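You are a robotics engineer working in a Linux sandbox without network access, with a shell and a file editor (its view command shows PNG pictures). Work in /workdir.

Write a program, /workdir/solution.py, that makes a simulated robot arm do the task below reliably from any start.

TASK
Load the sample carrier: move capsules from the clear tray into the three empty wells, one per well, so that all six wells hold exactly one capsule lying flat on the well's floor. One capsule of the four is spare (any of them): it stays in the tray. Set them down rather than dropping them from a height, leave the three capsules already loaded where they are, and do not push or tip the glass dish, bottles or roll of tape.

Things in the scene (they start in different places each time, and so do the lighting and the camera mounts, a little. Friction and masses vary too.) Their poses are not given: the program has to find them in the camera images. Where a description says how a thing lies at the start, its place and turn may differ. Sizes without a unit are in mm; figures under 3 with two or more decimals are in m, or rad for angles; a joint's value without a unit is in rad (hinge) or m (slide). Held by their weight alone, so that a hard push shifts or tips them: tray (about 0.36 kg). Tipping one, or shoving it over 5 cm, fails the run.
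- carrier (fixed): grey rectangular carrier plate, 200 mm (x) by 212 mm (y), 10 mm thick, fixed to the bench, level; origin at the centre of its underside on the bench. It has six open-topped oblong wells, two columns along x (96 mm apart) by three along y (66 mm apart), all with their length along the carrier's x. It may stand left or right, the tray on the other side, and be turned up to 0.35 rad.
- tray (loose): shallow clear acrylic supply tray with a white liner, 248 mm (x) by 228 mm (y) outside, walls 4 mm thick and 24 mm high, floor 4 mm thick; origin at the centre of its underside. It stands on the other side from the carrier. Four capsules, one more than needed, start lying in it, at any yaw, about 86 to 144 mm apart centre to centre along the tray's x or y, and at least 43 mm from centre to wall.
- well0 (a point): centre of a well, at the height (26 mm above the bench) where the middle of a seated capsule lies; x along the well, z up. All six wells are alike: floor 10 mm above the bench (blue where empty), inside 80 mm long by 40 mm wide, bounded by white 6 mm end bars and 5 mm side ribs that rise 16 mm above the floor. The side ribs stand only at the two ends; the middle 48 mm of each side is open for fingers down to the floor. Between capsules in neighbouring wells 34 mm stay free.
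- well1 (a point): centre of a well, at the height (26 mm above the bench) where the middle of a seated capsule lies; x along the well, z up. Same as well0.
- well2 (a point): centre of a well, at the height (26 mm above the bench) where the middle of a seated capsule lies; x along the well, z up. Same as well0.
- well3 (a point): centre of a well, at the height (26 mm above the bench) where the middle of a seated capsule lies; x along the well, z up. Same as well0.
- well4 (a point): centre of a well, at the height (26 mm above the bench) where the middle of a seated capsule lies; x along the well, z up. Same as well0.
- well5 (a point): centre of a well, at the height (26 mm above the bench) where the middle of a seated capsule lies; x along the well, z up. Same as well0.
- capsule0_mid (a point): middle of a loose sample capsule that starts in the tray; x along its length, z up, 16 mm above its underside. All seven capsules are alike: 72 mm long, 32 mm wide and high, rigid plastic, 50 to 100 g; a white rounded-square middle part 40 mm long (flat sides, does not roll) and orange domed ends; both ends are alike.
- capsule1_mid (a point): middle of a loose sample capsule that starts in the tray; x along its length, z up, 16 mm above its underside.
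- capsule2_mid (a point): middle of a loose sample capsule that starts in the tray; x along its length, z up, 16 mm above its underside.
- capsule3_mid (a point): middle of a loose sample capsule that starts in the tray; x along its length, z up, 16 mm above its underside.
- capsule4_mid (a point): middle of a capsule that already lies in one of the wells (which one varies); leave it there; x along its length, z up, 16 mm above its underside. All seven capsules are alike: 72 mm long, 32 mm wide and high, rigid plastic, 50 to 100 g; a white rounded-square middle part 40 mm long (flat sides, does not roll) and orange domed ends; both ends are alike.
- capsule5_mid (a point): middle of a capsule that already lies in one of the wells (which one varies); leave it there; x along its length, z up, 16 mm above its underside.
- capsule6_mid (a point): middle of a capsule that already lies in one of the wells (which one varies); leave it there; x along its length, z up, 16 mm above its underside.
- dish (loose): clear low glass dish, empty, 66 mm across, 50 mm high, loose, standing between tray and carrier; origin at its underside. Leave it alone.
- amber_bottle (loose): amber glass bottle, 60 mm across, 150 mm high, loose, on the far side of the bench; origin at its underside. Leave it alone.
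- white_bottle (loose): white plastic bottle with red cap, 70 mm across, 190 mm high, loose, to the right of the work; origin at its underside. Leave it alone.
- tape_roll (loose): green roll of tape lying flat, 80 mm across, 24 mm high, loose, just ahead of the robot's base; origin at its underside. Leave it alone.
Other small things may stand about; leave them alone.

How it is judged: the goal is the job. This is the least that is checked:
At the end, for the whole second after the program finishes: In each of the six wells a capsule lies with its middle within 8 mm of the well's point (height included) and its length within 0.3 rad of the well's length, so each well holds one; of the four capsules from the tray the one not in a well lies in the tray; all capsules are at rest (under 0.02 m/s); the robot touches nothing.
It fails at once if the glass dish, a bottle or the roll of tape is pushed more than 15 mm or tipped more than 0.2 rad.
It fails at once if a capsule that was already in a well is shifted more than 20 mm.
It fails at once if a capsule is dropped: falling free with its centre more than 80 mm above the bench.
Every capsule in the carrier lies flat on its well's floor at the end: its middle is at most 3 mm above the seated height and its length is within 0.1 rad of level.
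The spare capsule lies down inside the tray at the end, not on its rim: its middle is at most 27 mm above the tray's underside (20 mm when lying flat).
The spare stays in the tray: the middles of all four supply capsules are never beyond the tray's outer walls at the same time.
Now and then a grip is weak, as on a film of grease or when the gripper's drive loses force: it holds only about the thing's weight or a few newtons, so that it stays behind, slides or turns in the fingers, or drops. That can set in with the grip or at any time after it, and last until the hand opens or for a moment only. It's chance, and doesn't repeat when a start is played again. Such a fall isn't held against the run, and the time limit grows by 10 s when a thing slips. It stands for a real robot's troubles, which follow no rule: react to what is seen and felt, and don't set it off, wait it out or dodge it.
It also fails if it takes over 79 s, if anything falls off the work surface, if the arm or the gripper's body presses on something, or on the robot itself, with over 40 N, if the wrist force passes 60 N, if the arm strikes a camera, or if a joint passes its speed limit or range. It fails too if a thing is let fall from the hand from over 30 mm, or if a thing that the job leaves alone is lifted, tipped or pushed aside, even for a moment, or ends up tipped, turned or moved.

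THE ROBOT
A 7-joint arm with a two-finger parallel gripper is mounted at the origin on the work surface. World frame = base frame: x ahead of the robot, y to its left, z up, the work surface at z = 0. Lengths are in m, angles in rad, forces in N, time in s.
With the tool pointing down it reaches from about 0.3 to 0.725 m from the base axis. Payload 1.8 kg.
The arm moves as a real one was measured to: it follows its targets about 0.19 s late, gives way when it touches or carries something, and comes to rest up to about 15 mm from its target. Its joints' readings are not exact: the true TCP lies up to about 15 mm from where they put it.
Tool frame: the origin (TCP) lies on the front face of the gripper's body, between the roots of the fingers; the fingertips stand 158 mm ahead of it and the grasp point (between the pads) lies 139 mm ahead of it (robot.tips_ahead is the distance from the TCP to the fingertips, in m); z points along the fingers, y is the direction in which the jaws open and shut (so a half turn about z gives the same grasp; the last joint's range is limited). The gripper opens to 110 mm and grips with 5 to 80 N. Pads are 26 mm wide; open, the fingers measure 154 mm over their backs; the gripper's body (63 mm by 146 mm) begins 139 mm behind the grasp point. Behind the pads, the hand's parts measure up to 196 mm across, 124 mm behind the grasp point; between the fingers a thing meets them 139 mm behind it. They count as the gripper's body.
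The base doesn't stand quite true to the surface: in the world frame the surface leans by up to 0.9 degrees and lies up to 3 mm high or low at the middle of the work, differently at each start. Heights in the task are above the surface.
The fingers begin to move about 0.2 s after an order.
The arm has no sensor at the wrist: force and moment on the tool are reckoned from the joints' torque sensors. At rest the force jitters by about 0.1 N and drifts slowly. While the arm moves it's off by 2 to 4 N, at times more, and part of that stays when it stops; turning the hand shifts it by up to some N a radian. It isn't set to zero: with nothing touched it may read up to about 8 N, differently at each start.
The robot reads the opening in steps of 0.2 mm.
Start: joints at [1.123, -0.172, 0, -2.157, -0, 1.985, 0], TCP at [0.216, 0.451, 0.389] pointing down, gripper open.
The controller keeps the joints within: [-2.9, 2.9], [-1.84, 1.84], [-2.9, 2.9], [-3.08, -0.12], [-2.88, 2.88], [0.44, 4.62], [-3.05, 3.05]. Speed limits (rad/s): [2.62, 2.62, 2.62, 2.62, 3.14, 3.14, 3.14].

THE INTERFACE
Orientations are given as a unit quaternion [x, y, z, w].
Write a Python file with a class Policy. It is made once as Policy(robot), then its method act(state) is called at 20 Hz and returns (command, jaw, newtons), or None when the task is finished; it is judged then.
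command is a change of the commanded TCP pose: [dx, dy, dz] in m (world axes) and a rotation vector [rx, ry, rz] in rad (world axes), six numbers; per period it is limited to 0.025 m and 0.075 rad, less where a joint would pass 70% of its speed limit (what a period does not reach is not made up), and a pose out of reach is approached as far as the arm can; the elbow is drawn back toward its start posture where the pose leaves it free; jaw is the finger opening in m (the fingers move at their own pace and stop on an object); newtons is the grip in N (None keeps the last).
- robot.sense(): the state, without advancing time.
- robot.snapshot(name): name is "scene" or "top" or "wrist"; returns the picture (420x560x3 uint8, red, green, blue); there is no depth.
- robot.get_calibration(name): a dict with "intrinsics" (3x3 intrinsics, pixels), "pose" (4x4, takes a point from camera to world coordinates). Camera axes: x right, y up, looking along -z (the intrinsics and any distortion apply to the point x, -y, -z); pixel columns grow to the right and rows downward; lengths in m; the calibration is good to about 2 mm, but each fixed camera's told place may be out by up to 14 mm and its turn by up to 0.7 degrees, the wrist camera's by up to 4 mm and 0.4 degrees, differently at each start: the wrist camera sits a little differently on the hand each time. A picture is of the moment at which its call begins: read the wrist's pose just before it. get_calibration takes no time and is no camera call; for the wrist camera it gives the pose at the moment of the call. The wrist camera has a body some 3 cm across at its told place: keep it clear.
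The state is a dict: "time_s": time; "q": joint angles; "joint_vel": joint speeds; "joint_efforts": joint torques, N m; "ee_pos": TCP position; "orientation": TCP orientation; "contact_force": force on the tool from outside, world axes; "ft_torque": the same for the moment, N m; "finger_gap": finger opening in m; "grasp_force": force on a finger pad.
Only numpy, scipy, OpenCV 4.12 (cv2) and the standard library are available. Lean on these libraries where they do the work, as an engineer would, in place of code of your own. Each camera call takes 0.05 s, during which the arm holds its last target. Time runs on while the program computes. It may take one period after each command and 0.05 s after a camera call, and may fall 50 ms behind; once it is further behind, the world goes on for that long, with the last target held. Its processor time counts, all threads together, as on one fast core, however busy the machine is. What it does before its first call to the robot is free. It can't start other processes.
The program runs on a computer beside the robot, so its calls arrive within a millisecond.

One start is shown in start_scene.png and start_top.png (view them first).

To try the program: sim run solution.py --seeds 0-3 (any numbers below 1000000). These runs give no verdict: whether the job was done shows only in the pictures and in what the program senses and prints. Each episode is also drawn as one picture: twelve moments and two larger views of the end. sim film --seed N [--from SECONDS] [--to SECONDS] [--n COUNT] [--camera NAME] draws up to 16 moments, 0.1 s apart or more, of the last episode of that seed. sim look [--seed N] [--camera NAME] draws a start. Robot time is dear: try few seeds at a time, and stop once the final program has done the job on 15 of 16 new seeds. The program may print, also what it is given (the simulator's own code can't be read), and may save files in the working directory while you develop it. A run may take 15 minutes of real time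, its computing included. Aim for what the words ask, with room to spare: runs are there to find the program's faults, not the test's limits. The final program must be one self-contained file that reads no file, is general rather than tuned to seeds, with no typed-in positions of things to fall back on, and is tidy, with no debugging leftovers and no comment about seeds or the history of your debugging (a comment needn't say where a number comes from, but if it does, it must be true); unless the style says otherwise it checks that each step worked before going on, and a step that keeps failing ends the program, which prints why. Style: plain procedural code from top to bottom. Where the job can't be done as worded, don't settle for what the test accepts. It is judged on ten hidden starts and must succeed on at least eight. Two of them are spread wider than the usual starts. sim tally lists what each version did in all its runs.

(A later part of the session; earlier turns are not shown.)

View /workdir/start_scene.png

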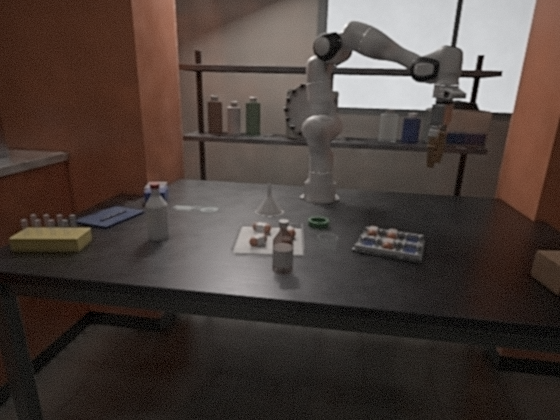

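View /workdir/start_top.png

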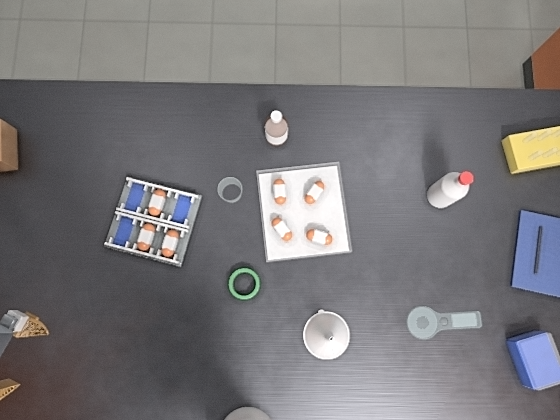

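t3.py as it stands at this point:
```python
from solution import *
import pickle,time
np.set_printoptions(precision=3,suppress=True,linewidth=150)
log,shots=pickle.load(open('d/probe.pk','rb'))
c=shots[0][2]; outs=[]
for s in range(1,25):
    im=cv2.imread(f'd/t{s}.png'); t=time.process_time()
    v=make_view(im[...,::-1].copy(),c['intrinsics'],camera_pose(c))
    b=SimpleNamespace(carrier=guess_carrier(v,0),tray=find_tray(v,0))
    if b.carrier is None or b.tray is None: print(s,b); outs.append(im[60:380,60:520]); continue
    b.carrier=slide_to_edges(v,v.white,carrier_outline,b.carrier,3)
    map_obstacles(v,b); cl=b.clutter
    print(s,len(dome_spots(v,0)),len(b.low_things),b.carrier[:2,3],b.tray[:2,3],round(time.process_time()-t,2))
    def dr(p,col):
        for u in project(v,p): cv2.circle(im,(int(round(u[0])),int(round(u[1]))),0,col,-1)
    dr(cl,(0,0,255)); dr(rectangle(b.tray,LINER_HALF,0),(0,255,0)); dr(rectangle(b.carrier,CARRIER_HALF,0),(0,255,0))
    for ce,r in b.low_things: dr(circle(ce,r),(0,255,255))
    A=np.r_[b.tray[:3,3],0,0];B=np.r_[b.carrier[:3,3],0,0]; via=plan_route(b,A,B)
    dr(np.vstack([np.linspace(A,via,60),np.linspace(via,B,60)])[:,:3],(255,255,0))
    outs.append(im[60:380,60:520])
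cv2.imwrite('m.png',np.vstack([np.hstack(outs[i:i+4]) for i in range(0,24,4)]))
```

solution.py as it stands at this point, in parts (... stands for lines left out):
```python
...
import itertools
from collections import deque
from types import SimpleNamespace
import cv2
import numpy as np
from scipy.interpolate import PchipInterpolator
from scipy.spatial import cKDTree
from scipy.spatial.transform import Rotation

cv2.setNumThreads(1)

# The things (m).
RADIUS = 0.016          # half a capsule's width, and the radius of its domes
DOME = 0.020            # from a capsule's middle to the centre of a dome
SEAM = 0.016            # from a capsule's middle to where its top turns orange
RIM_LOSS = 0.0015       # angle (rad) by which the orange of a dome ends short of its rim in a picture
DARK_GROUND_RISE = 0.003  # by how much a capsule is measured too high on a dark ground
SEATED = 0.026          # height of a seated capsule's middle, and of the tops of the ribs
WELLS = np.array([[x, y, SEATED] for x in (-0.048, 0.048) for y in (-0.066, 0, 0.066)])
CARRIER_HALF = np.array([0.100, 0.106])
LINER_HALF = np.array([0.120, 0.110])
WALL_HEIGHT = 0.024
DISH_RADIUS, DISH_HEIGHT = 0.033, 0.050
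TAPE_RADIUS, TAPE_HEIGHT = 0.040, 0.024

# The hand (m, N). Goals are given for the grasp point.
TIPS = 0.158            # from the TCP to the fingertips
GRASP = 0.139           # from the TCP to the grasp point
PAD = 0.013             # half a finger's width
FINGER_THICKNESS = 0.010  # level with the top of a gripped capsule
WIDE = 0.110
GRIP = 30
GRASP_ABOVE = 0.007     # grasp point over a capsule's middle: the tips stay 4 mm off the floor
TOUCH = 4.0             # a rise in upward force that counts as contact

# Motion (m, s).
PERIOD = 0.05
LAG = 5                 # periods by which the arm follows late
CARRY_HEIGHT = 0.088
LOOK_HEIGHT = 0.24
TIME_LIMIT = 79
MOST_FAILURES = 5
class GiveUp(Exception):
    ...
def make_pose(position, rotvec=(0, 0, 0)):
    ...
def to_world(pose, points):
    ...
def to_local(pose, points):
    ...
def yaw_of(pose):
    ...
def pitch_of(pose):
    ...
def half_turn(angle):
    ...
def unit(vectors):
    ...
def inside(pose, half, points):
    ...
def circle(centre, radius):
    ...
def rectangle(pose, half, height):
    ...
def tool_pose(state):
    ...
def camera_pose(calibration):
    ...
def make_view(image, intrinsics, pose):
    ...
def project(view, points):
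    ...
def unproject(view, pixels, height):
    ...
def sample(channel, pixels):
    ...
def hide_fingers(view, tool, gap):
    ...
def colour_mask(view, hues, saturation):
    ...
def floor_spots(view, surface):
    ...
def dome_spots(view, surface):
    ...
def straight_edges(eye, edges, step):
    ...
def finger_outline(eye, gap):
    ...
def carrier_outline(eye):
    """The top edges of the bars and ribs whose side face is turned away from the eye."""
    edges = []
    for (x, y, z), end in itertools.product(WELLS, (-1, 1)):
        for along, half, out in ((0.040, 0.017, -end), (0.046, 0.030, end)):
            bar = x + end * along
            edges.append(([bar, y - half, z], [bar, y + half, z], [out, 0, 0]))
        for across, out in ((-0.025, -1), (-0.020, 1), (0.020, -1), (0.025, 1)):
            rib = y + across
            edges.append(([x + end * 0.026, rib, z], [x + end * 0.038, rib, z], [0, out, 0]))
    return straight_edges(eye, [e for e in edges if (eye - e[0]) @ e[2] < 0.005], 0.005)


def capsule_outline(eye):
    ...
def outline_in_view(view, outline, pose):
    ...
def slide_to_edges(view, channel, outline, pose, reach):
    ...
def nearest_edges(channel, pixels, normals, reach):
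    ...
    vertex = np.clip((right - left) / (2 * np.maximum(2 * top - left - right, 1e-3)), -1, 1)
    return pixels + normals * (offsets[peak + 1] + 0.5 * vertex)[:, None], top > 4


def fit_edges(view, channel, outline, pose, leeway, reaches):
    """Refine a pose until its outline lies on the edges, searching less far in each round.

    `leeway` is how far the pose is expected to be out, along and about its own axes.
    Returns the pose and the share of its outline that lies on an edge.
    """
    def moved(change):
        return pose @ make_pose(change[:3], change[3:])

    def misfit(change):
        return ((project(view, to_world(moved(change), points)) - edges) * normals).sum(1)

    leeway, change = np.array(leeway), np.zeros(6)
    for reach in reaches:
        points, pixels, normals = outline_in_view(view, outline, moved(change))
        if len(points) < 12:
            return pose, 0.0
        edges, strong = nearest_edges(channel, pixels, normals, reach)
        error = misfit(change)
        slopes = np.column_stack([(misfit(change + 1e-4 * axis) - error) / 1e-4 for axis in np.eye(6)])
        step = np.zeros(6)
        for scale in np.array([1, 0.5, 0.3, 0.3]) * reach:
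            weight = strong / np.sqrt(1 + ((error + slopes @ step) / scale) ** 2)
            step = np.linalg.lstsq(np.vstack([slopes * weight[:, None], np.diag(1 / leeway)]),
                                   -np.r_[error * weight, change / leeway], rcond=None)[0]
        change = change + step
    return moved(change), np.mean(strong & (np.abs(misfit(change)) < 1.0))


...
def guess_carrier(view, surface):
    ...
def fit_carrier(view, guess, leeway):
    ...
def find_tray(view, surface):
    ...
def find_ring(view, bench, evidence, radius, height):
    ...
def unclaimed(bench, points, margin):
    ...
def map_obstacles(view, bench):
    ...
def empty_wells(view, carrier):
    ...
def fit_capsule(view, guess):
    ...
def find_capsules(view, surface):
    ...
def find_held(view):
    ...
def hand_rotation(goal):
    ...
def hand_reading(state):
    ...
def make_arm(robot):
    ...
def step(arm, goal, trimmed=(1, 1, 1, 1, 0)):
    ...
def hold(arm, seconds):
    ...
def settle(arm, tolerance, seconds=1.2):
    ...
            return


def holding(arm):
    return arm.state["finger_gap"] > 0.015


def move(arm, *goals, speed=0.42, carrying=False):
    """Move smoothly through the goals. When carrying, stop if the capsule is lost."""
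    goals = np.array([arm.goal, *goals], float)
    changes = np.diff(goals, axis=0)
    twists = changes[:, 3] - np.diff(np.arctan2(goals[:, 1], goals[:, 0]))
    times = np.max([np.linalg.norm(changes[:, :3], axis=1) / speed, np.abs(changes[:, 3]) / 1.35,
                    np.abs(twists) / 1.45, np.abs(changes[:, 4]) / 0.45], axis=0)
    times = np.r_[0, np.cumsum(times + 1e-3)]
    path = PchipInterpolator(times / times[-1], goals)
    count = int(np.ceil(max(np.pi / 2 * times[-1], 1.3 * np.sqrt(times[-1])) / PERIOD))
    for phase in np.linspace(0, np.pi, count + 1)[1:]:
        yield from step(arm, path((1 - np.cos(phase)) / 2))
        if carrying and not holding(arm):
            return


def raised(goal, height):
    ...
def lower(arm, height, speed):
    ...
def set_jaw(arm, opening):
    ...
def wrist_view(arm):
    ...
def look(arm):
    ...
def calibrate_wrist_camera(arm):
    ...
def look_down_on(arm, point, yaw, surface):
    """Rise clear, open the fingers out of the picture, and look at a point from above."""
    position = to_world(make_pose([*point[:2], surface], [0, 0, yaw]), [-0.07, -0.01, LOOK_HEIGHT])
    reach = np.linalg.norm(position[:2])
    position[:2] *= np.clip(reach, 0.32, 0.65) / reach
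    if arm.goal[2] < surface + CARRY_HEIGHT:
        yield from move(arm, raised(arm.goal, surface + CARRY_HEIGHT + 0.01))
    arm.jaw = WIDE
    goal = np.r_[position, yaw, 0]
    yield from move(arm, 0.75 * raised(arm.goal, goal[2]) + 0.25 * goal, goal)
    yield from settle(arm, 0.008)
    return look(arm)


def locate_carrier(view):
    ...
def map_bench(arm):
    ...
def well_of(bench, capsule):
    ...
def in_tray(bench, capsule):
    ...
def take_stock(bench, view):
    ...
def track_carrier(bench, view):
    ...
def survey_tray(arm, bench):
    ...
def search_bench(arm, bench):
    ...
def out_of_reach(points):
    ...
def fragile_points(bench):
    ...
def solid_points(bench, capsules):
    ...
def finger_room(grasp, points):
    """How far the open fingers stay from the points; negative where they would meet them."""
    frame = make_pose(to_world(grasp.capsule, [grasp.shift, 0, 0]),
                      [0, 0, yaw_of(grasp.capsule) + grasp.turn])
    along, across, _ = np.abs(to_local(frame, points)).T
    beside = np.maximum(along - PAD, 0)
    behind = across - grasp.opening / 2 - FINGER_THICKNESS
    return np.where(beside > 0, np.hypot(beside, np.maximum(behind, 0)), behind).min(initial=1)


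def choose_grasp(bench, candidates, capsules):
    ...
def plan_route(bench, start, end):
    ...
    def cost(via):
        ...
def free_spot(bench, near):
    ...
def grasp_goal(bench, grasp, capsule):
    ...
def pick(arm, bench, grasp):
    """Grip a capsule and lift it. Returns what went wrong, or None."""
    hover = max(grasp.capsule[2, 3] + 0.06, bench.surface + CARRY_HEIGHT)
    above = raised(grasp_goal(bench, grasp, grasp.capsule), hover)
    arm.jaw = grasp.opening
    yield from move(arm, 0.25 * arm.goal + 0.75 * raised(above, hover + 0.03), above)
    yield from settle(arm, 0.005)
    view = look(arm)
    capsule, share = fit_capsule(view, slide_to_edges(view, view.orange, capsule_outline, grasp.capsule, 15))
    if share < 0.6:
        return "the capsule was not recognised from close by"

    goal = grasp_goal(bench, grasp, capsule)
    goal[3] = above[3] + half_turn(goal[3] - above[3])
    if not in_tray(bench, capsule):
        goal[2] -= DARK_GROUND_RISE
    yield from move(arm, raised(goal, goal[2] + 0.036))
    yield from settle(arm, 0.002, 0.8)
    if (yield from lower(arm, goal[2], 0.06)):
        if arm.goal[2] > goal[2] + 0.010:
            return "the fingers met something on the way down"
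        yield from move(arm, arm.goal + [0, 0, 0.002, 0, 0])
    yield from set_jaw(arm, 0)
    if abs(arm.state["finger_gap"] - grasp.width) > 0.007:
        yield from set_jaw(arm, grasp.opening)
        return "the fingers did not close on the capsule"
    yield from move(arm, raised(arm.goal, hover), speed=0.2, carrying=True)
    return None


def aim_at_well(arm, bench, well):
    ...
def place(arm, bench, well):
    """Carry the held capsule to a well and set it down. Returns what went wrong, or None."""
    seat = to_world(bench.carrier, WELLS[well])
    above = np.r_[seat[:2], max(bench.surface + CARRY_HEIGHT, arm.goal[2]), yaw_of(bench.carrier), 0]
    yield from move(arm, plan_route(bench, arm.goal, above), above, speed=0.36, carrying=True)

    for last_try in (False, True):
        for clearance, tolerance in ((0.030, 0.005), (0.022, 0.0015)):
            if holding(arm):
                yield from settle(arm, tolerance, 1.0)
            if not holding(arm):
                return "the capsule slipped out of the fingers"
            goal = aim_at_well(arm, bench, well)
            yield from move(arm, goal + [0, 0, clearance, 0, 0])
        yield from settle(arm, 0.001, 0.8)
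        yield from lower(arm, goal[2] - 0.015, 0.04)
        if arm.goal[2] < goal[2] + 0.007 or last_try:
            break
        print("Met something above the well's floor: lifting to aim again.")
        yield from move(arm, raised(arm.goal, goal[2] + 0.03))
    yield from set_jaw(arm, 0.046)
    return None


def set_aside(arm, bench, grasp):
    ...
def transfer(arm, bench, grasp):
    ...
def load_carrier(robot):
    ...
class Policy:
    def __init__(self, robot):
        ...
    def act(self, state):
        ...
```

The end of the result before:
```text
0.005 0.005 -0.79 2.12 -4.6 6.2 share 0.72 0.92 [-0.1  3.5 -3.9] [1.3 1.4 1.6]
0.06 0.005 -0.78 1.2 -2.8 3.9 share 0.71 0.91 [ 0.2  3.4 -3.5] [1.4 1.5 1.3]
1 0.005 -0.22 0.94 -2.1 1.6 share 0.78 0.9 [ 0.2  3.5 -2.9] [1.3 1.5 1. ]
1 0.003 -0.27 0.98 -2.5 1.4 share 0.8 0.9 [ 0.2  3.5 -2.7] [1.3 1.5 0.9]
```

```bash
cd /workdir; python3 - <<'E'
s=open('solution.py').read()
def rep(a,b):
    global s
    assert s.count(a)==1,a
    s=s.replace(a,b)
rep('"""The top edges of the bars and ribs whose side face is turned away from the eye."""','"""The edges of the tops of the white bars and ribs."""')
rep("[e for e in edges if (eye - e[0]) @ e[2] < 0.005], 0.005","edges, 0.005")
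rep('''speed=0.42, carrying=False):
    """Move smoothly through the goals. When carrying, stop if the capsule is lost."""''','''speed=0.42, carrying=False, open_above=np.inf):
    """Move smoothly through the goals.

    When carrying, stop if the capsule is lost. Above the height `open_above`, open the fingers wide.
    """''')
rep('''        if carrying and not holding(arm):
''','''        if arm.goal[2] > open_above:
            arm.jaw = WIDE
        if carrying and not holding(arm):
''')
rep('''    arm.jaw = WIDE
    goal = np.r_[position, yaw, 0]
    yield from move(arm, 0.75 * raised(arm.goal, goal[2]) + 0.25 * goal, goal)
''','''    goal = np.r_[position, yaw, 0]
    yield from move(arm, 0.75 * raised(arm.goal, goal[2]) + 0.25 * goal, goal, open_above=goal[2] - 0.04)
''')
rep('''SEAM = 0.016            # from a capsule's middle to where its top turns orange
RIM_LOSS = 0.0015       # angle (rad) by which the orange of a dome ends short of its rim in a picture
DARK_GROUND_RISE = 0.003  # by how much a capsule is measured too high on a dark ground
''','''SEAM = 0.016            # from a capsule's middle to where its top turns orange
''')
rep('''# The hand (m, N).''','''# How capsules appear in the wrist camera.
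RIM_LOSS = 0.0015       # angle (rad) by which the orange of a dome ends short of its rim
DARK_RISE = 0.003       # by how much (m) a capsule on a dark ground is measured too high

# The hand (m, N).''')
rep("DARK_GROUND_RISE","DARK_RISE")
rep("FINGER_THICKNESS = 0.010  # level with the top of a gripped capsule","FINGER = 0.010          # a finger's thickness, level with the top of a gripped capsule")
rep("FINGER_THICKNESS","FINGER")
rep('''    `leeway` is how far the pose is expected to be out, along and about its own axes.
''','''    An edge is where the channel falls off outward. `leeway` is how far the pose is expected to be
    out, along and about its own axes.
''')
open('solution.py','w').write(s)
E
python3 t3.py | grep -c " 2 \["
cat >> fault.py <<'E'
_ts=take_stock
def take_stock(b,v):
    if _F.get('f') and _F['f'][-1]=='blind' and not _F.get('did'): _F['did']=1; return [],[]
    return _ts(b,v)
_aim=aim_at_well
def aim_at_well(arm,b,w):
    r=_aim(arm,b,w); f=_F['f']
    if f and f[0]=='miss':
        _F['calls']+=1
        if _F['calls']<=2+f[3]: r[:3]+=b.carrier[:3,:3]@[f[1],f[2],0]
    return r
E
mk(){ (cat solution.py tail.py; echo "FAULTS=$2"; cat fault.py) > $1.py; }
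mk fa "{1:('drop',.35,'blind')}"; mk fb "{1:('miss',.011,0,2),2:('miss',.010,0,9),4:('miss',0,.007,9)}"; mk fc "{1:('drop',.15),3:('drop',.95)}"
(sim run fa.py --seeds 13 > a.log 2>&1 & sim run fb.py --seeds 14 > b.log 2>&1 & sim run fc.py --seeds 3 > c.log 2>&1 & wait); cat a.log b.log c.log
for t in $(cat a.log b.log c.log | grep -o "988_[0-9]*"); do echo == $t; grep -E "FORCED|lower|stock|choose|PICK t|PLACE t" d/run_$t.txt;  tail -12 d/run_$t.txt | grep -E "^ +[0-9] "; done
```

```text
24
seed 13: ran (68.48 s, 0.28 s of it while the program computed)
  peaks (forces smoothed over 0.04 s; joint_speed as a share of its limit): {'wrist_N': 9.43, 'joint_speed': 0.44}
  printed:
    No well filled: the capsule slipped out of the fingers.
    A capsule is missing: searching the bench.
    All six wells are loaded.
    The spare lies in the tray.
    log 988_6569
seed 13 drawn, picture: /workdir/pics/film_15_13.png
1 run
seed 14: ran (65.57 s, 0.12 s of it while the program computed)
  peaks (forces smoothed over 0.04 s; joint_speed as a share of its limit): {'wrist_N': 7.58, 'joint_speed': 0.43}
  printed:
    Met something above the well's floor: lifting to aim again.
    No well filled: the capsule slipped out of the fingers.
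    All six wells are loaded.
    The spare lies in the tray.
    log 988_2827
seed 14 drawn, picture: /workdir/pics/film_17_14.png
1 run
seed 3: ran (60.98 s, 0.33 s of it while the program computed)
  peaks (forces smoothed over 0.04 s; joint_speed as a share of its limit): {'wrist_N': 10.44, 'joint_speed': 0.4}
  printed:
    No well filled: the capsule slipped out of the fingers.
    All six wells are loaded.
    The spare lies in the tray.
    log 988_9191
seed 3 drawn, picture: /workdir/pics/film_16_3.png
1 run
== 988_6569
  5.1 stock # 3 empty [0, 1, 5] strays 0 
  5.1 choose 0.056 0 0
  9.2 lower False 1.05 want 32.7 [ 521.1  185.7   33.7 1253.6   -1.5] goal [ 522.   185.9   32.7 1252.2    0. ]
 11.5 FORCED DROP [ 0.6348  0.0257  0.0944  0.9039 -0.0026]
 12.0 PLACE the capsule slipped out of the fingers
 15.1 stock # 6 empty [0, 1, 5] strays 0 
 17.2 stock # 7 empty [0, 1, 5] strays 0 
 19.0 stock # 8 empty [0, 1, 5] strays 0 
 20.2 stock # 9 empty [0, 1, 5] strays 1 
 20.2 choose 0.056 0 0
 24.4 lower False 1.05 want 31.1 [ 694.  -114.6   32.1  562.3    6. ] goal [ 693.6 -114.4   31.1  561.1    0. ]
 30.4 lower True 0.85 want 26.0 [ 418.6 -291.    41.2 -180.9    9. ] goal [ 417.5 -290.5   41.  -181.9    0. ]
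 32.7 stock # 13 empty [1, 5] strays 0 
 35.0 stock # 14 empty [1, 5] strays 0 
 35.0 choose 0.056 0 0
 39.5 lower False 1.05 want 30.7 [ 599.8  221.1   33.1 1003.6   16. ] goal [ 599.8  222.1   30.7 1009.6    0. ]
 46.8 lower True 0.85 want 21.7 [ 426.2 -224.5   36.7 -184.7   10.3] goal [ 426.  -223.9   36.5 -185.1    0. ]
 49.1 stock # 18 empty [5] strays 0 
 51.3 stock # 19 empty [5] strays 0 
 51.3 choose 0.056 0 0
 55.1 lower False 1.05 want 32.3 [ 517.2  278.4   34.  -492.4   -1.9] goal [ 516.6  278.8   32.3 -490.6    0. ]
 62.4 lower True 0.9 want 23.8 [ 536.5 -175.5   37.6 -174.3    7.4] goal [ 535.6 -174.8   37.4 -172.5    0. ]
 64.8 stock # 23 empty [] strays 0 
 67.1 stock # 24 empty [] strays 0 
        5 [ 0.6 -2.3  4.4  0.7  3.6] 
        4 [-0.8 -0.   3.  -1.   1.1] 
        3 [-0.7  0.6  2.7 -1.4  0.6] 
        2 [ 0.5 -1.3  4.8 -0.4  5.9] 
        1 [ 1.  -1.3  3.1  0.2  3. ] 
        0 [ 1.8 -0.5  3.4 -0.5  1.9]
== 988_2827
  5.4 stock # 3 empty [0, 3, 4] strays 0 
  5.4 choose 0.056 0 0
  8.8 lower False 1.05 want 27.7 [ 535.9   70.    29.8 1235.    14.7] goal [ 536.7   70.5   27.7 1233.9    0. ]
 15.8 lower True 0.6 want 26.7 [ 517.1 -407.9   51.7  233.6    3. ] goal [ 517.6 -407.8   51.9  233.1    0. ]
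 20.2 lower True 0.85 want 24.4 [ 506.6 -410.3   39.8  230.2    3.7] goal [ 506.1 -410.6   39.6  228.1    0. ]
 22.6 stock # 9 empty [3, 4] strays 0 
 24.8 stock # 10 empty [3, 4] strays 0 
 24.8 choose 0.056 0 0
 28.9 lower False 1.05 want 27.6 [ 617.1   78.6   30.3 1337.7   13.3] goal [ 616.7   78.8   27.6 1337.     0. ]
 30.0 PLACE the capsule slipped out of the fingers
 32.1 stock # 12 empty [3, 4] strays 0 
 32.1 choose 0.056 0 0
 36.1 lower False 1.05 want 27.3 [ 623.3   79.2   30.  1333.2    4.9] goal [ 622.5   79.1   27.3 1329.7    0. ]
 43.6 lower True 0.85 want 26.1 [ 600.9 -386.2   40.1  237.9    4.5] goal [ 600.7 -386.2   39.8  237.1    0. ]
 46.0 stock # 16 empty [4] strays 0 
 48.2 stock # 17 empty [4] strays 0 
 48.2 choose 0.056 0 0
 52.3 lower False 1.05 want 28.2 [ 523.1  161.5   30.  -360.8   12.3] goal [ 522.4  161.8   28.2 -360.1    0. ]
 59.5 lower True 0.85 want 26.9 [ 588.3 -315.9   40.9  241.8    3.5] goal [ 587.  -313.9   41.3  242.5    0. ]
 62.1 stock # 21 empty [] strays 0 
 64.2 stock # 22 empty [] strays 0 
        5 [-0.7  0.1  1.1 -1.   3.2] 
        4 [ 0.4  4.4  1.1 -1.5  0.1] 
        3 [ 0.1 -0.  -0.4 -0.8  0.2] 
        1 [-0.1  0.2  0.7 -0.1  4.4] 
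        0 [ 0.1 -0.1  1.  -0.2  2.5] 
        2 [ 0.2 -0.3  1.6  0.6  4.7]
== 988_9191
  5.2 stock # 3 empty [2, 3, 5] strays 0 
  5.2 choose 0.056 0 0
  9.3 lower False 1.05 want 27.6 [ 564.6  212.2   29.4 -764.6   14.8] goal [ 563.8  211.5   27.6 -764.6    0. ]
 11.1 FORCED DROP [ 0.5881  0.1451  0.0921 -0.6557 -0.0148]
 11.6 PLACE the capsule slipped out of the fingers
 13.0 stock # 5 empty [2, 3, 5] strays 1 
 13.0 choose 0.056 0 0
 16.9 lower False 1.05 want 30.8 [650.1 -28.6  32.2 713.9   3.8] goal [649.7 -28.6  30.8 713.1   0. ]
 23.0 lower True 0.9 want 27.6 [ 576.2 -249.9   39.7   39.2    6.2] goal [ 575.3 -247.8   39.9   40.     0. ]
 25.4 stock # 9 empty [2, 5] strays 0 
 27.6 stock # 10 empty [2, 5] strays 0 
 27.6 choose 0.056 0 0
 32.2 lower False 1.05 want 28.7 [605.8 290.4  31.  966.3  15.9] goal [604.8 291.1  28.7 967.    0. ]
 39.3 lower True 0.85 want 15.5 [ 470.8 -120.1   30.7   49.2    8.8] goal [ 470.1 -119.8   30.6   47.9    0. ]
 41.5 stock # 14 empty [5] strays 0 
 43.5 stock # 15 empty [5] strays 0 
 43.5 choose 0.056 0 0
 47.6 lower False 1.05 want 30.4 [524.2 310.8  31.9 645.2  12.1] goal [523.1 311.1  30.4 650.2   0. ]
 54.9 lower True 0.8 want 20.2 [ 567.9 -112.9   36.2   39.4    8.2] goal [ 567.5 -114.1   36.3   39.8    0. ]
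 57.3 stock # 19 empty [] strays 0 
 59.5 stock # 20 empty [] strays 0 
        3 [ 0.7 -1.8  4.1 -0.7  2.1] 
        4 [-1.  -0.4  4.1 -0.4  1.5] 
        5 [-0.8 -1.5  6.2 -0.3 -0.8] 
        2 [ 1.2 -2.2  3.2  0.7  2.5] 
        1 [ 0.2 -0.5  2.5 -0.8  3.9] 
        0 [0.5 0.8 4.6 0.7 4.3]
```

```bash
cd /workdir; sed -i 's/above, speed=0.36, carrying=True/above, speed=0.31, carrying=True/' solution.py; sed -n 270,900p solution.py
```

```text
    An edge is where the channel falls off outward. `leeway` is how far the pose is expected to be
    out, along and about its own axes.
    Returns the pose and the share of its outline that lies on an edge.
    """
    def moved(change):
        return pose @ make_pose(change[:3], change[3:])

    def misfit(change):
        return ((project(view, to_world(moved(change), points)) - edges) * normals).sum(1)

    leeway, change = np.array(leeway), np.zeros(6)
    for reach in reaches:
        points, pixels, normals = outline_in_view(view, outline, moved(change))
        if len(points) < 12:
            return pose, 0.0
        edges, strong = nearest_edges(channel, pixels, normals, reach)
        error = misfit(change)
        slopes = np.column_stack([(misfit(change + 1e-4 * axis) - error) / 1e-4 for axis in np.eye(6)])
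        step = np.zeros(6)
        for scale in np.array([1, 0.5, 0.3, 0.3]) * reach:
            weight = strong / np.sqrt(1 + ((error + slopes @ step) / scale) ** 2)
            step = np.linalg.lstsq(np.vstack([slopes * weight[:, None], np.diag(1 / leeway)]),
                                   -np.r_[error * weight, change / leeway], rcond=None)[0]
        change = change + step
    return moved(change), np.mean(strong & (np.abs(misfit(change)) < 1.0))


# ------------------------------------------------------------------ finding things

def guess_carrier(view, surface):
    """The carrier's pose that best explains the blue well floors and the domes of the capsules."""
    floors = floor_spots(view, surface)
    domes = dome_spots(view, surface)
    floor_slots = cKDTree(WELLS[:, :2])
    dome_slots = cKDTree(np.vstack([WELLS[:, :2] + [end * 0.026, 0] for end in (-1, 1)]))
    best, best_score = None, 4.5
    for yaw in np.arange(-0.9, 0.9, 0.03):
        turn = make_pose([0, 0, 0], [0, 0, yaw])
        turned_floors, turned_domes = to_local(turn, floors)[:, :2], to_local(turn, domes)[:, :2]
        centres = (turned_floors[:, None] - WELLS[:, :2]).reshape(-1, 1, 2)
        misses = np.hstack([floor_slots.query(turned_floors - centres)[0],
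                            dome_slots.query(turned_domes - centres)[0]])
        scores = np.exp(-(misses / 0.012) ** 2).sum(1)
        if len(scores) and scores.max() > best_score:
            best, best_score = turn @ make_pose([*centres[scores.argmax(), 0], surface]), scores.max()
    return best


def fit_carrier(view, guess, leeway):
    pose = slide_to_edges(view, view.white, carrier_outline, guess, 12)
    pose, share = fit_edges(view, view.white, carrier_outline, pose, leeway, (5, 3, 2))
    return pose if share > 0.6 else None


def find_tray(view, surface):
    """The bright rectangle of the liner's size that has capsules in it."""
    domes = dome_spots(view, surface)
    best, best_miss = None, 0.03
    for level in range(110, 240, 12):
        mask = cv2.morphologyEx(np.uint8(view.white > level), cv2.MORPH_OPEN, np.ones((3, 3), np.uint8))
        for contour in cv2.findContours(mask, cv2.RETR_LIST, cv2.CHAIN_APPROX_SIMPLE)[0]:
            if cv2.contourArea(contour) < 1000:
                continue
            corners = np.float32(unproject(view, contour[:, 0], surface + 0.004)[:, :2])
            centre, size, degrees = cv2.minAreaRect(corners)
            yaw = np.radians(degrees) + (np.pi / 2 if size[1] > size[0] else 0)
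            pose = make_pose([*centre, surface], [0, 0, half_turn(yaw)])
            miss = np.abs(np.sort(size)[::-1] - 2 * LINER_HALF).sum()
            solid = cv2.contourArea(corners) > 0.75 * size[0] * size[1]
            if miss < best_miss and solid and inside(pose, LINER_HALF, domes).sum() >= 2:
                best, best_miss = pose, miss
    return best


def find_ring(view, bench, evidence, radius, height):
    """The centre of the most complete ring of `evidence` between tray and carrier, or None."""
    middle = (bench.carrier[:3, 3] + bench.tray[:3, 3]) / 2 + [0, 0, height]
    size = radius * view.K[0, 0] / to_local(view.pose, middle)[2]
    ring = np.float32(np.abs(np.hypot(*np.mgrid[-24:25, -24:25]) - size) < 0.6)
    scores = cv2.filter2D(np.clip(evidence, 0, 15), -1, ring / ring.sum())
    rows, columns = np.nonzero((scores > 10) & (scores >= cv2.dilate(scores, np.ones((9, 9), np.uint8))))
    centres = unproject(view, np.c_[columns, rows], middle[2])
    likely = (np.abs(centres - middle)[:, :2] < [0.3, 0.2]).all(1)
    likely &= unclaimed(bench, centres, 0.02)
    return centres[likely][scores[rows, columns][likely].argmax()] if likely.any() else None


def unclaimed(bench, points, margin):
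    """Which points are clear of the things found so far."""
    clear = ~inside(bench.carrier, CARRIER_HALF + margin, points)
    clear &= ~inside(bench.tray, LINER_HALF + margin, points)
    for centre, radius in bench.low_things:
        clear &= np.linalg.norm((points - centre)[:, :2], axis=1) > radius + margin
    return clear


def map_obstacles(view, bench):
    """Note the tape and the dish, which are low, and the outlines of other things, which may be tall."""
    ridges = cv2.morphologyEx(view.white, cv2.MORPH_TOPHAT, np.ones((5, 5), np.uint8))
    bench.low_things = []
    for evidence, ring, radius, height in ((-view.orange / 2, TAPE_RADIUS - 0.006, TAPE_RADIUS, TAPE_HEIGHT),
                                           (ridges, DISH_RADIUS - 0.001, DISH_RADIUS, DISH_HEIGHT)):
        centre = find_ring(view, bench, evidence, ring, height)
        if centre is not None:
            bench.low_things.append((centre, radius))

    value = np.ascontiguousarray(view.hsv[..., 2])
    bright = cv2.dilate(cv2.subtract(value, cv2.medianBlur(value, 61)), np.ones((5, 5), np.uint8)) > 35
    rows, columns = np.nonzero(bright & (cv2.Canny(value, 60, 140) > 0))
    points = unproject(view, np.c_[columns, rows], bench.carrier[2, 3] + 0.02)
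    bench.clutter = points[unclaimed(bench, points, 0.022)]


def empty_wells(view, carrier):
    """The three wells whose blue floor shows, or None if they do not stand out from the others."""
    patch = [[x, y, -RADIUS] for x in (-0.012, 0, 0.012) for y in (-0.006, 0, 0.006)]
    warmth = np.median(sample(view.warm, project(view, to_world(carrier, WELLS[:, None] + patch))), 1)
    order = warmth.argsort()
    return sorted(order[:3].tolist()) if warmth[order[3]] - warmth[order[2]] > 12 else None


def fit_capsule(view, guess):
    return fit_edges(view, view.orange, capsule_outline, guess,
                     [0.01, 0.01, 0.01, 1e-4, 0.2, 0.3], (8, 5, 3, 2))


def find_capsules(view, surface):
    """Every pair of orange spots that fits a capsule's outline, the best fits first."""
    domes = dome_spots(view, surface)
    fits = []
    for pair in itertools.combinations(range(len(domes)), 2):
        a, b = domes[list(pair)]
        if 0.034 < np.linalg.norm(a - b) < 0.066:
            yaw = half_turn(np.arctan2(a[1] - b[1], a[0] - b[0]))
            pose, share = fit_capsule(view, make_pose((a + b) / 2, [0, 0, yaw]))
            if share > 0.65 and -0.01 < pose[2, 3] - surface < 0.075:
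                fits.append((share, pair, pose))
    capsules, used = [], set()
    for _, pair, pose in sorted(fits, key=lambda fit: -fit[0]):
        apart = all(np.linalg.norm(pose[:3, 3] - other[:3, 3]) > 0.025 for other in capsules)
        if apart and used.isdisjoint(pair):
            used.update(pair)
            capsules.append(pose)
    return capsules


def find_held(view):
    """The pose of the capsule between the fingers, which may have slid or turned there."""
    as_gripped = view.tool @ make_pose([0, 0, GRASP + GRASP_ABOVE], [np.pi, 0, 0])
    best, best_share = as_gripped, 0.6
    for pitch in (0, 0.35, -0.35, 0.7, -0.7, 1.1, -1.1):
        guess = slide_to_edges(view, view.orange, capsule_outline,
                               as_gripped @ make_pose(0, [0, pitch, 0]), 15)
        pose, share = fit_edges(view, view.orange, capsule_outline, guess,
                                [0.01, 0.003, 0.01, 1e-4, 0.3, 0.05], (8, 5, 3, 2))
        if share > best_share:
            best, best_share = pose, share
        if best_share > 0.85:
            break
    if best is as_gripped:
        print("The held capsule was not recognised: taking it to lie as it was gripped.")
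    return best


# ------------------------------------------------------------------ moving the arm
# The arm's goal is [x, y, z, yaw, pitch]: the grasp point, and the hand's turn from straight down.

def hand_rotation(goal):
    return Rotation.from_euler("ZYX", [goal[3], goal[4], np.pi])


def hand_reading(state):
    tool = tool_pose(state)
    return np.r_[to_world(tool, [0, 0, GRASP]), yaw_of(tool), pitch_of(tool)]


def make_arm(robot):
    state = robot.sense()
    goal = hand_reading(state)
    mount = np.linalg.inv(tool_pose(state)) @ camera_pose(robot.get_calibration("wrist"))
    return SimpleNamespace(
        robot=robot, state=state, mount=mount, jaw=WIDE, goal=goal, trim=np.zeros(5), nudge=np.zeros(5),
        past_goals=deque([goal] * LAG, maxlen=LAG),
        sent_position=np.array(state["ee_pos"]), sent_rotation=hand_rotation(goal))


def step(arm, goal, trimmed=(1, 1, 1, 1, 0)):
    """Command one period toward a goal.

    Axes at rest are corrected for the arm's give and friction, by the summed error (trim) and
    the present one (nudge).
    """
    goal = np.array(goal, float)
    travel = np.abs(goal - arm.past_goals[0])
    level_rest = travel[:2].max() < 0.008
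    at_rest = np.array([level_rest, level_rest, travel[2] < 0.002, travel[3] < 0.05, False])
    limit = np.array([0.005, 0.005, 0.005, 0.03, 0])
    error = np.clip(arm.past_goals[0] - hand_reading(arm.state), -limit, limit) * at_rest * trimmed
    arm.trim = np.clip(arm.trim + 0.12 * error, -6 * limit, 6 * limit)
    arm.nudge += 0.5 * (0.7 * error - arm.nudge)
    if at_rest[:4].all() and travel[4] < 0.01:
        # A lean beyond what friction explains means that the controller cut a command short.
        lean = (Rotation.from_quat(arm.state["orientation"]) * hand_rotation(goal).inv()).as_rotvec()[:2]
        excess = lean - np.clip(lean, -0.03, 0.03)
        arm.sent_rotation = Rotation.from_rotvec([*(0.1 * excess), 0]) * arm.sent_rotation
    arm.goal = goal
    arm.past_goals.append(goal)

    target = goal + arm.trim + arm.nudge
    rotation = hand_rotation(target)
    position = target[:3] - rotation.apply([0, 0, GRASP])
    shift, turn = position - arm.sent_position, (rotation * arm.sent_rotation.inv()).as_rotvec()
    shift /= max(1, np.linalg.norm(shift) / 0.0249)
    turn /= max(1, np.linalg.norm(turn) / 0.0749)
    arm.sent_position = arm.sent_position + shift
    arm.sent_rotation = Rotation.from_rotvec(turn) * arm.sent_rotation
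    yield np.r_[shift, turn], arm.jaw, GRIP
    arm.state = arm.robot.sense()


def hold(arm, seconds):
    for _ in range(round(seconds / PERIOD)):
        yield from step(arm, arm.goal, trimmed=0)


def settle(arm, tolerance, seconds=1.2):
    """Wait until the hand is at rest within a tolerance of its goal, or the time is up."""
    for _ in range(round(seconds / PERIOD)):
        before = hand_reading(arm.state)
        yield from step(arm, arm.goal)
        reading = hand_reading(arm.state)
        lever = np.array([1, 1, 0.5, 0.04, 0])
        if (np.linalg.norm((reading - arm.goal) * lever) < tolerance
                and np.linalg.norm((reading - before) * lever) < tolerance / 4):
            return


def holding(arm):
    return arm.state["finger_gap"] > 0.015


def move(arm, *goals, speed=0.42, carrying=False, open_above=np.inf):
    """Move smoothly through the goals.

    When carrying, stop if the capsule is lost. Above the height `open_above`, open the fingers wide.
    """
    goals = np.array([arm.goal, *goals], float)
    changes = np.diff(goals, axis=0)
    twists = changes[:, 3] - np.diff(np.arctan2(goals[:, 1], goals[:, 0]))
    times = np.max([np.linalg.norm(changes[:, :3], axis=1) / speed, np.abs(changes[:, 3]) / 1.35,
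                    np.abs(twists) / 1.45, np.abs(changes[:, 4]) / 0.45], axis=0)
    times = np.r_[0, np.cumsum(times + 1e-3)]
    path = PchipInterpolator(times / times[-1], goals)
    count = int(np.ceil(max(np.pi / 2 * times[-1], 1.3 * np.sqrt(times[-1])) / PERIOD))
    for phase in np.linspace(0, np.pi, count + 1)[1:]:
        yield from step(arm, path((1 - np.cos(phase)) / 2))
        if arm.goal[2] > open_above:
            arm.jaw = WIDE
        if carrying and not holding(arm):
            return


def raised(goal, height):
    """The goal, at no less than a height."""
    return np.r_[goal[:2], max(goal[2], height), goal[3:]]


def lower(arm, height, speed):
    """Go straight down to a height, or until something is felt. Returns whether it was."""
    forces = deque([arm.state["contact_force"][2]] * 10, maxlen=10)
    waited = 0
    while waited < LAG + 1:
        left = arm.goal[2] - height
        waited += left < 1e-6
        drop = min(left, PERIOD * min(speed, 0.02 + 3 * left))
        yield from step(arm, arm.goal - [0, 0, drop, 0, 0], trimmed=(1, 1, 0, 1, 0))
        if arm.state["contact_force"][2] - np.median(forces) > TOUCH:
            stop = np.r_[arm.goal[:2], hand_reading(arm.state)[2], arm.goal[3:]]
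            yield from step(arm, stop, trimmed=0)
            return True
        forces.append(arm.state["contact_force"][2])
    return False


def set_jaw(arm, opening):
    """Move the fingers and wait until they stop."""
    arm.jaw = opening
    yield from hold(arm, 0.3)
    for _ in range(30):
        before = arm.state["finger_gap"]
        yield from hold(arm, PERIOD)
        if abs(arm.state["finger_gap"] - before) < 0.0003:
            return


# ------------------------------------------------------------------ looking

def wrist_view(arm):
    state = arm.robot.sense()
    tool = tool_pose(state)
    intrinsics = arm.robot.get_calibration("wrist")["intrinsics"]
    view = make_view(arm.robot.snapshot("wrist"), intrinsics, tool @ arm.mount)
    view.tool, view.gap = tool, state["finger_gap"]
    return view


def look(arm):
    view = wrist_view(arm)
    hide_fingers(view, view.tool, view.gap)
    return view


def calibrate_wrist_camera(arm):
    """Correct the camera's place on the hand from where it sees the open fingers."""
    for _ in range(3):
        view = wrist_view(arm)
        seen, share = fit_edges(view, view.warm, lambda eye: finger_outline(eye, view.gap), view.tool,
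                                [0.004] * 3 + [1e-5] * 3, (12, 8, 4, 2))
        if share > 0.6:
            arm.mount = np.linalg.inv(seen) @ view.pose
            return
    print("The fingers were not recognised: using the wrist camera's told place.")


def look_down_on(arm, point, yaw, surface):
    """Rise clear, open the fingers out of the picture, and look at a point from above."""
    position = to_world(make_pose([*point[:2], surface], [0, 0, yaw]), [-0.07, -0.01, LOOK_HEIGHT])
    reach = np.linalg.norm(position[:2])
    position[:2] *= np.clip(reach, 0.32, 0.65) / reach
    if arm.goal[2] < surface + CARRY_HEIGHT:
        yield from move(arm, raised(arm.goal, surface + CARRY_HEIGHT + 0.01))
    goal = np.r_[position, yaw, 0]
    yield from move(arm, 0.75 * raised(arm.goal, goal[2]) + 0.25 * goal, goal, open_above=goal[2] - 0.04)
    yield from settle(arm, 0.008)
    return look(arm)


def locate_carrier(view):
    """The carrier's pose from a close view, without relying on an earlier measurement."""
    guess = guess_carrier(view, 0)
    if guess is None:
        return None
    guess = slide_to_edges(view, view.white, carrier_outline, guess, 9)
    guess, _ = fit_edges(view, view.white, carrier_outline, guess,
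                         [0.01, 0.01, 0.02, 0.005, 0.005, 0.05], (5, 4, 3))
    return fit_carrier(view, guess, [0.01, 0.01, 0.02, 0.02, 0.02, 0.05])


def map_bench(arm):
    """Find the carrier, the tray and what stands about, in the arm's own coordinates."""
    calibration = arm.robot.get_calibration("top")
    for _ in range(3):
        top = make_view(arm.robot.snapshot("top"), calibration["intrinsics"], camera_pose(calibration))
        rough, tray = guess_carrier(top, 0), find_tray(top, 0)
        if rough is not None and tray is not None:
            break
    else:
        raise GiveUp("the top camera does not show both the carrier and the tray")
    rough = slide_to_edges(top, top.white, carrier_outline, rough, 3)

    for back in (0, 0.03, -0.03):
        view = yield from look_down_on(arm, to_world(rough, [-back, 0, 0]), yaw_of(rough), abs(back))
        carrier = locate_carrier(view)
        empty = None if carrier is None else empty_wells(view, carrier)
        if empty:
            break
    else:
        raise GiveUp("the wrist camera does not show the carrier with three empty wells")

    shift = make_pose(carrier[:3, 3] - rough[:3, 3])
    top.pose = shift @ top.pose
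    bench = SimpleNamespace(carrier=carrier, tray=shift @ tray, surface=carrier[2, 3],
                            empty=empty, failed_grasps=[])
    map_obstacles(top, bench)
    return bench


def well_of(bench, capsule):
    """The well that a capsule is seated in, or None. A well known to be filled is judged leniently."""
    local = np.linalg.inv(bench.carrier) @ capsule
    index = np.linalg.norm(WELLS - local[:3, 3], axis=1).argmin()
    offset = np.abs(local[:3, 3] - WELLS[index])
    if index not in bench.empty:
        return index if (offset < [0.014, 0.014, 0.02]).all() else None
    aligned = abs(half_turn(yaw_of(local))) < 0.22 and abs(pitch_of(local)) < 0.11
    return index if aligned and (offset < [0.0065, 0.0065, 0.011]).all() else None


def in_tray(bench, capsule):
    """Whether a capsule lies flat on the tray's floor."""
    return inside(bench.tray, LINER_HALF - 0.008, capsule[:3, 3]) and abs(pitch_of(capsule)) < 0.16


def take_stock(bench, view):
    """Note which wells are seen to be filled. Returns the capsules in view, and those astray.

    Capsules on the carrier are judged only from straight above it.
    """
    capsules = find_capsules(view, bench.surface)
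    if inside(bench.carrier, CARRIER_HALF, view.pose[:3, 3]):
        track_carrier(bench, view)
        judged = capsules
    else:
        judged = [capsule for capsule in capsules if not inside(bench.carrier, CARRIER_HALF, capsule[:3, 3])]
    wells = [well_of(bench, capsule) for capsule in judged]
    bench.empty = [index for index in bench.empty if index not in wells]
    strays = [capsule for capsule, well in zip(judged, wells) if well is None and not in_tray(bench, capsule)]
    return capsules, strays


def track_carrier(bench, view):
    """Measure the carrier anew: the errors of the arm's readings change with its posture."""
    carrier = fit_carrier(view, bench.carrier, [0.005, 0.005, 0.005, 0.003, 0.003, 0.02])
    if carrier is None:
        print("The carrier was not recognised: keeping its last measured place.")
    else:
        bench.carrier = carrier


def survey_tray(arm, bench):
    """Look into the tray. Returns all capsules in view, and those astray."""
    nearest_side = half_turn(2 * yaw_of(bench.tray)) / 2
    view = yield from look_down_on(arm, bench.tray[:3, 3], nearest_side, bench.surface)
    tray = find_tray(view, bench.surface)
    if tray is not None:
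        bench.tray = tray
    return take_stock(bench, view)


def search_bench(arm, bench):
    """Look over the bench until a missing capsule turns up, astray or in a well."""
    wells_to_go = len(bench.empty)
    middle = (bench.tray[:3, 3] + bench.carrier[:3, 3]) / 2
    for spot, higher in ((bench.carrier[:3, 3], 0), (middle, 0.06), (middle + [0.16, 0, 0], 0.06),
                         (middle - [0.14, 0, 0], 0.06), (bench.tray[:3, 3], 0.06)):
        view = yield from look_down_on(arm, spot, yaw_of(bench.carrier), bench.surface + higher)
        capsules, strays = take_stock(bench, view)
        if strays or len(bench.empty) < wells_to_go:
            return capsules, strays
    return [], []


# ------------------------------------------------------------------ planning

def out_of_reach(points):
    """How far points lie outside the ring in which the arm works with ease."""
    distance = np.linalg.norm(points[..., :2], axis=-1)
    return np.abs(distance - np.clip(distance, 0.33, 0.68))


def fragile_points(bench):
    """Outline points of the things that must not be touched."""
    return np.vstack([bench.clutter] + [circle(centre, radius + 0.004) for centre, radius in bench.low_things])


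def solid_points(bench, capsules):
    """Points on the tops of the tray's walls, the carrier's bars and ribs, and the capsules."""
    points = [rectangle(bench.tray, LINER_HALF + 0.002, WALL_HEIGHT),
              to_world(bench.carrier, carrier_outline(np.array([0, 0, 1.0]))[0])]
    points += [circle(to_world(capsule, [x, 0, RADIUS]), RADIUS)
               for capsule in capsules for x in (-DOME, 0, DOME)]
    return np.vstack(points)


def finger_room(grasp, points):
    """How far the open fingers stay from the points; negative where they would meet them."""
    frame = make_pose(to_world(grasp.capsule, [grasp.shift, 0, 0]),
                      [0, 0, yaw_of(grasp.capsule) + grasp.turn])
    along, across, _ = np.abs(to_local(frame, points)).T
    beside = np.maximum(along - PAD, 0)
    behind = across - grasp.opening / 2 - FINGER
    return np.where(beside > 0, np.hypot(beside, np.maximum(behind, 0)), behind).min(initial=1)


def choose_grasp(bench, candidates, capsules):
    """The grasp with room for the fingers, preferring capsules in easy reach and far from tall things.

    A capsule is gripped by its flat sides, or by its ends if the sides are blocked.
    """
    ways = [(0, opening, shift) for opening in (0.056, 0.048, 0.042) for shift in (0, -0.007, 0.007)]
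    ways += [(np.pi / 2, opening, 0) for opening in (0.092, 0.084)]
    fragile, clutter = fragile_points(bench), cKDTree(bench.clutter[:, :2])
    best, best_merit = None, -np.inf
    for capsule in candidates:
        position = capsule[:3, 3]
        solid = solid_points(bench, [other for other in capsules if other is not capsule])
        solid = solid[solid[:, 2] > position[2] - 0.006]
        ease = (0.1 * min(clutter.query(position[:2])[0], 0.14)
                - 0.2 * out_of_reach(position)
                - 0.005 * np.linalg.norm(position - bench.carrier[:3, 3]))
        for turn, opening, shift in ways:
            grasp = SimpleNamespace(capsule=capsule, turn=turn, opening=opening, shift=shift,
                                    width=2 * (RADIUS + DOME) if turn else 2 * RADIUS)
            room = finger_room(grasp, fragile)
            failures = sum(failed.turn == turn and np.linalg.norm(failed.capsule[:3, 3] - position) < 0.012
                           for failed in bench.failed_grasps)
            merit = (ease + min(room, finger_room(grasp, solid), 0.008) + 0.2 * (opening - grasp.width)
                     - 0.3 * abs(shift) - 0.011 * (turn > 0) - 0.015 * failures)
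            if room > 0 and merit > best_merit:
                best, best_merit = grasp, merit
    if best is None:
        raise GiveUp("the capsule cannot be gripped without touching something that is to be left alone")
    return best


def plan_route(bench, start, end):
    """A goal to pass through so that the capsule is not carried over the dish or the tape."""
    sideways = np.array([start[1] - end[1], end[0] - start[0], 0, 0, 0])
    clutter = cKDTree(bench.clutter[:, :2])

    def cost(via):
        path = np.vstack([np.linspace(start, via, 15), np.linspace(via, end, 15)])[:, :2]
        total = np.linalg.norm(np.diff(path, axis=0), axis=1).sum()
        total += 100 * max(0, 0.10 - clutter.query(path)[0].min())
        total += 100 * out_of_reach(via)
        for centre, radius in bench.low_things:
            total += 5 * max(0, radius + 0.055 - np.linalg.norm(path - centre[:2], axis=1).min())
        return total

    return min((start + (end - start) * share + sideways * offset
                for share in (0.5, 0.35, 0.65) for offset in np.linspace(-0.4, 0.4, 17)), key=cost)


def free_spot(bench, near):
    """A place on the bench near a point, with room all round a capsule."""
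    steps = np.arange(-0.2, 0.201, 0.01)
    spots = np.array([[near[0] + x, near[1] + y, bench.surface] for x in steps for y in steps])
    spots = spots[unclaimed(bench, spots, 0.05) & (out_of_reach(spots) == 0)]
    room = cKDTree(bench.clutter[:, :2]).query(spots[:, :2])[0]
    return spots[(np.linalg.norm(spots - near, axis=1) - 10 * np.minimum(room, 0.12)).argmin()]


# ------------------------------------------------------------------ picking and placing

def grasp_goal(bench, grasp, capsule):
    """The goal for a grasp, turned as near the carrier's yaw as the last joint's range allows."""
    bearing = np.arctan2(capsule[1, 3], capsule[0, 3])
    wanted = np.clip(yaw_of(bench.carrier), bearing - 0.9, bearing + 0.9)
    yaw = wanted + half_turn(yaw_of(capsule) + grasp.turn - wanted)
    return np.r_[to_world(capsule, [grasp.shift, 0, 0]) + [0, 0, GRASP_ABOVE], yaw, 0]


def pick(arm, bench, grasp):
    """Grip a capsule and lift it. Returns what went wrong, or None."""
    hover = max(grasp.capsule[2, 3] + 0.06, bench.surface + CARRY_HEIGHT)
    above = raised(grasp_goal(bench, grasp, grasp.capsule), hover)
    arm.jaw = grasp.opening
    yield from move(arm, 0.25 * arm.goal + 0.75 * raised(above, hover + 0.03), above)
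    yield from settle(arm, 0.005)
    view = look(arm)
    capsule, share = fit_capsule(view, slide_to_edges(view, view.orange, capsule_outline, grasp.capsule, 15))
    if share < 0.6:
        return "the capsule was not recognised from close by"

    goal = grasp_goal(bench, grasp, capsule)
    goal[3] = above[3] + half_turn(goal[3] - above[3])
    if not in_tray(bench, capsule):
        goal[2] -= DARK_RISE
    yield from move(arm, raised(goal, goal[2] + 0.036))
    yield from settle(arm, 0.002, 0.8)
    if (yield from lower(arm, goal[2], 0.06)):
        if arm.goal[2] > goal[2] + 0.010:
            return "the fingers met something on the way down"
        yield from move(arm, arm.goal + [0, 0, 0.002, 0, 0])
    yield from set_jaw(arm, 0)
    if abs(arm.state["finger_gap"] - grasp.width) > 0.007:
        yield from set_jaw(arm, grasp.opening)
        return "the fingers did not close on the capsule"
    yield from move(arm, raised(arm.goal, hover), speed=0.2, carrying=True)
    return None


def aim_at_well(arm, bench, well):
    """Measure the held capsule and the carrier in one picture. Returns the goal that seats it.

    A capsule that has turned in the fingers is levelled as far as a small tilt of the hand does it;
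    beyond that its lower end is aimed at its place in the well.
    """
    view = look(arm)
    held = find_held(view)
    ends = project(view, to_world(held, [[-DOME, 0, 0], [DOME, 0, 0]])).astype(int)
    width = 2.6 * RADIUS * view.K[0, 0] / to_local(view.pose, held[:3, 3])[2]
    cv2.line(view.free, ends[0], ends[1], 0, int(width))
    track_carrier(bench, view)

    in_hand = np.linalg.inv(view.tool) @ held
    turned = np.arcsin(in_hand[2, 0])
    tilt = -np.clip(turned, -0.3, 0.3) if abs(turned) > 0.12 else 0
    goal = np.r_[0, 0, 0, yaw_of(bench.carrier) + np.arctan2(in_hand[1, 0], in_hand[0, 0]), tilt]
    slope = turned + tilt
    middle = WELLS[well] + DOME * np.array([np.sign(slope) * (1 - np.cos(slope)), 0, abs(np.sin(slope))])
    goal[:3] = to_world(bench.carrier, middle) - hand_rotation(goal).apply(in_hand[:3, 3] - [0, 0, GRASP])
    return goal


def place(arm, bench, well):
    """Carry the held capsule to a well and set it down. Returns what went wrong, or None."""
    seat = to_world(bench.carrier, WELLS[well])
    above = np.r_[seat[:2], max(bench.surface + CARRY_HEIGHT, arm.goal[2]), yaw_of(bench.carrier), 0]
    yield from move(arm, plan_route(bench, arm.goal, above), above, speed=0.31, carrying=True)

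    for last_try in (False, True):
        for clearance, tolerance in ((0.030, 0.005), (0.022, 0.0015)):
            if holding(arm):
                yield from settle(arm, tolerance, 1.0)
            if not holding(arm):
                return "the capsule slipped out of the fingers"
            goal = aim_at_well(arm, bench, well)
            yield from move(arm, goal + [0, 0, clearance, 0, 0])
        yield from settle(arm, 0.001, 0.8)
        yield from lower(arm, goal[2] - 0.015, 0.04)
        if arm.goal[2] < goal[2] + 0.007 or last_try:
            break
        print("Met something above the well's floor: lifting to aim again.")
        yield from move(arm, raised(arm.goal, goal[2] + 0.03))
    yield from set_jaw(arm, 0.046)
    return None


def set_aside(arm, bench, grasp):
    """Set a capsule held by its ends down where its sides are free."""
    spot = free_spot(bench, arm.goal[:3])
    yield from move(arm, np.r_[spot[:2], arm.goal[2:]], speed=0.25, carrying=True)
    if holding(arm):
        rest = spot[2] + RADIUS + GRASP_ABOVE
        yield from move(arm, np.r_[spot[:2], rest + 0.02, arm.goal[3:]], speed=0.15)
        yield from settle(arm, 0.005)
        yield from lower(arm, rest - 0.02, 0.04)
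        yield from set_jaw(arm, grasp.opening)
    return "the capsule's sides were blocked, so it was moved by its ends"
```

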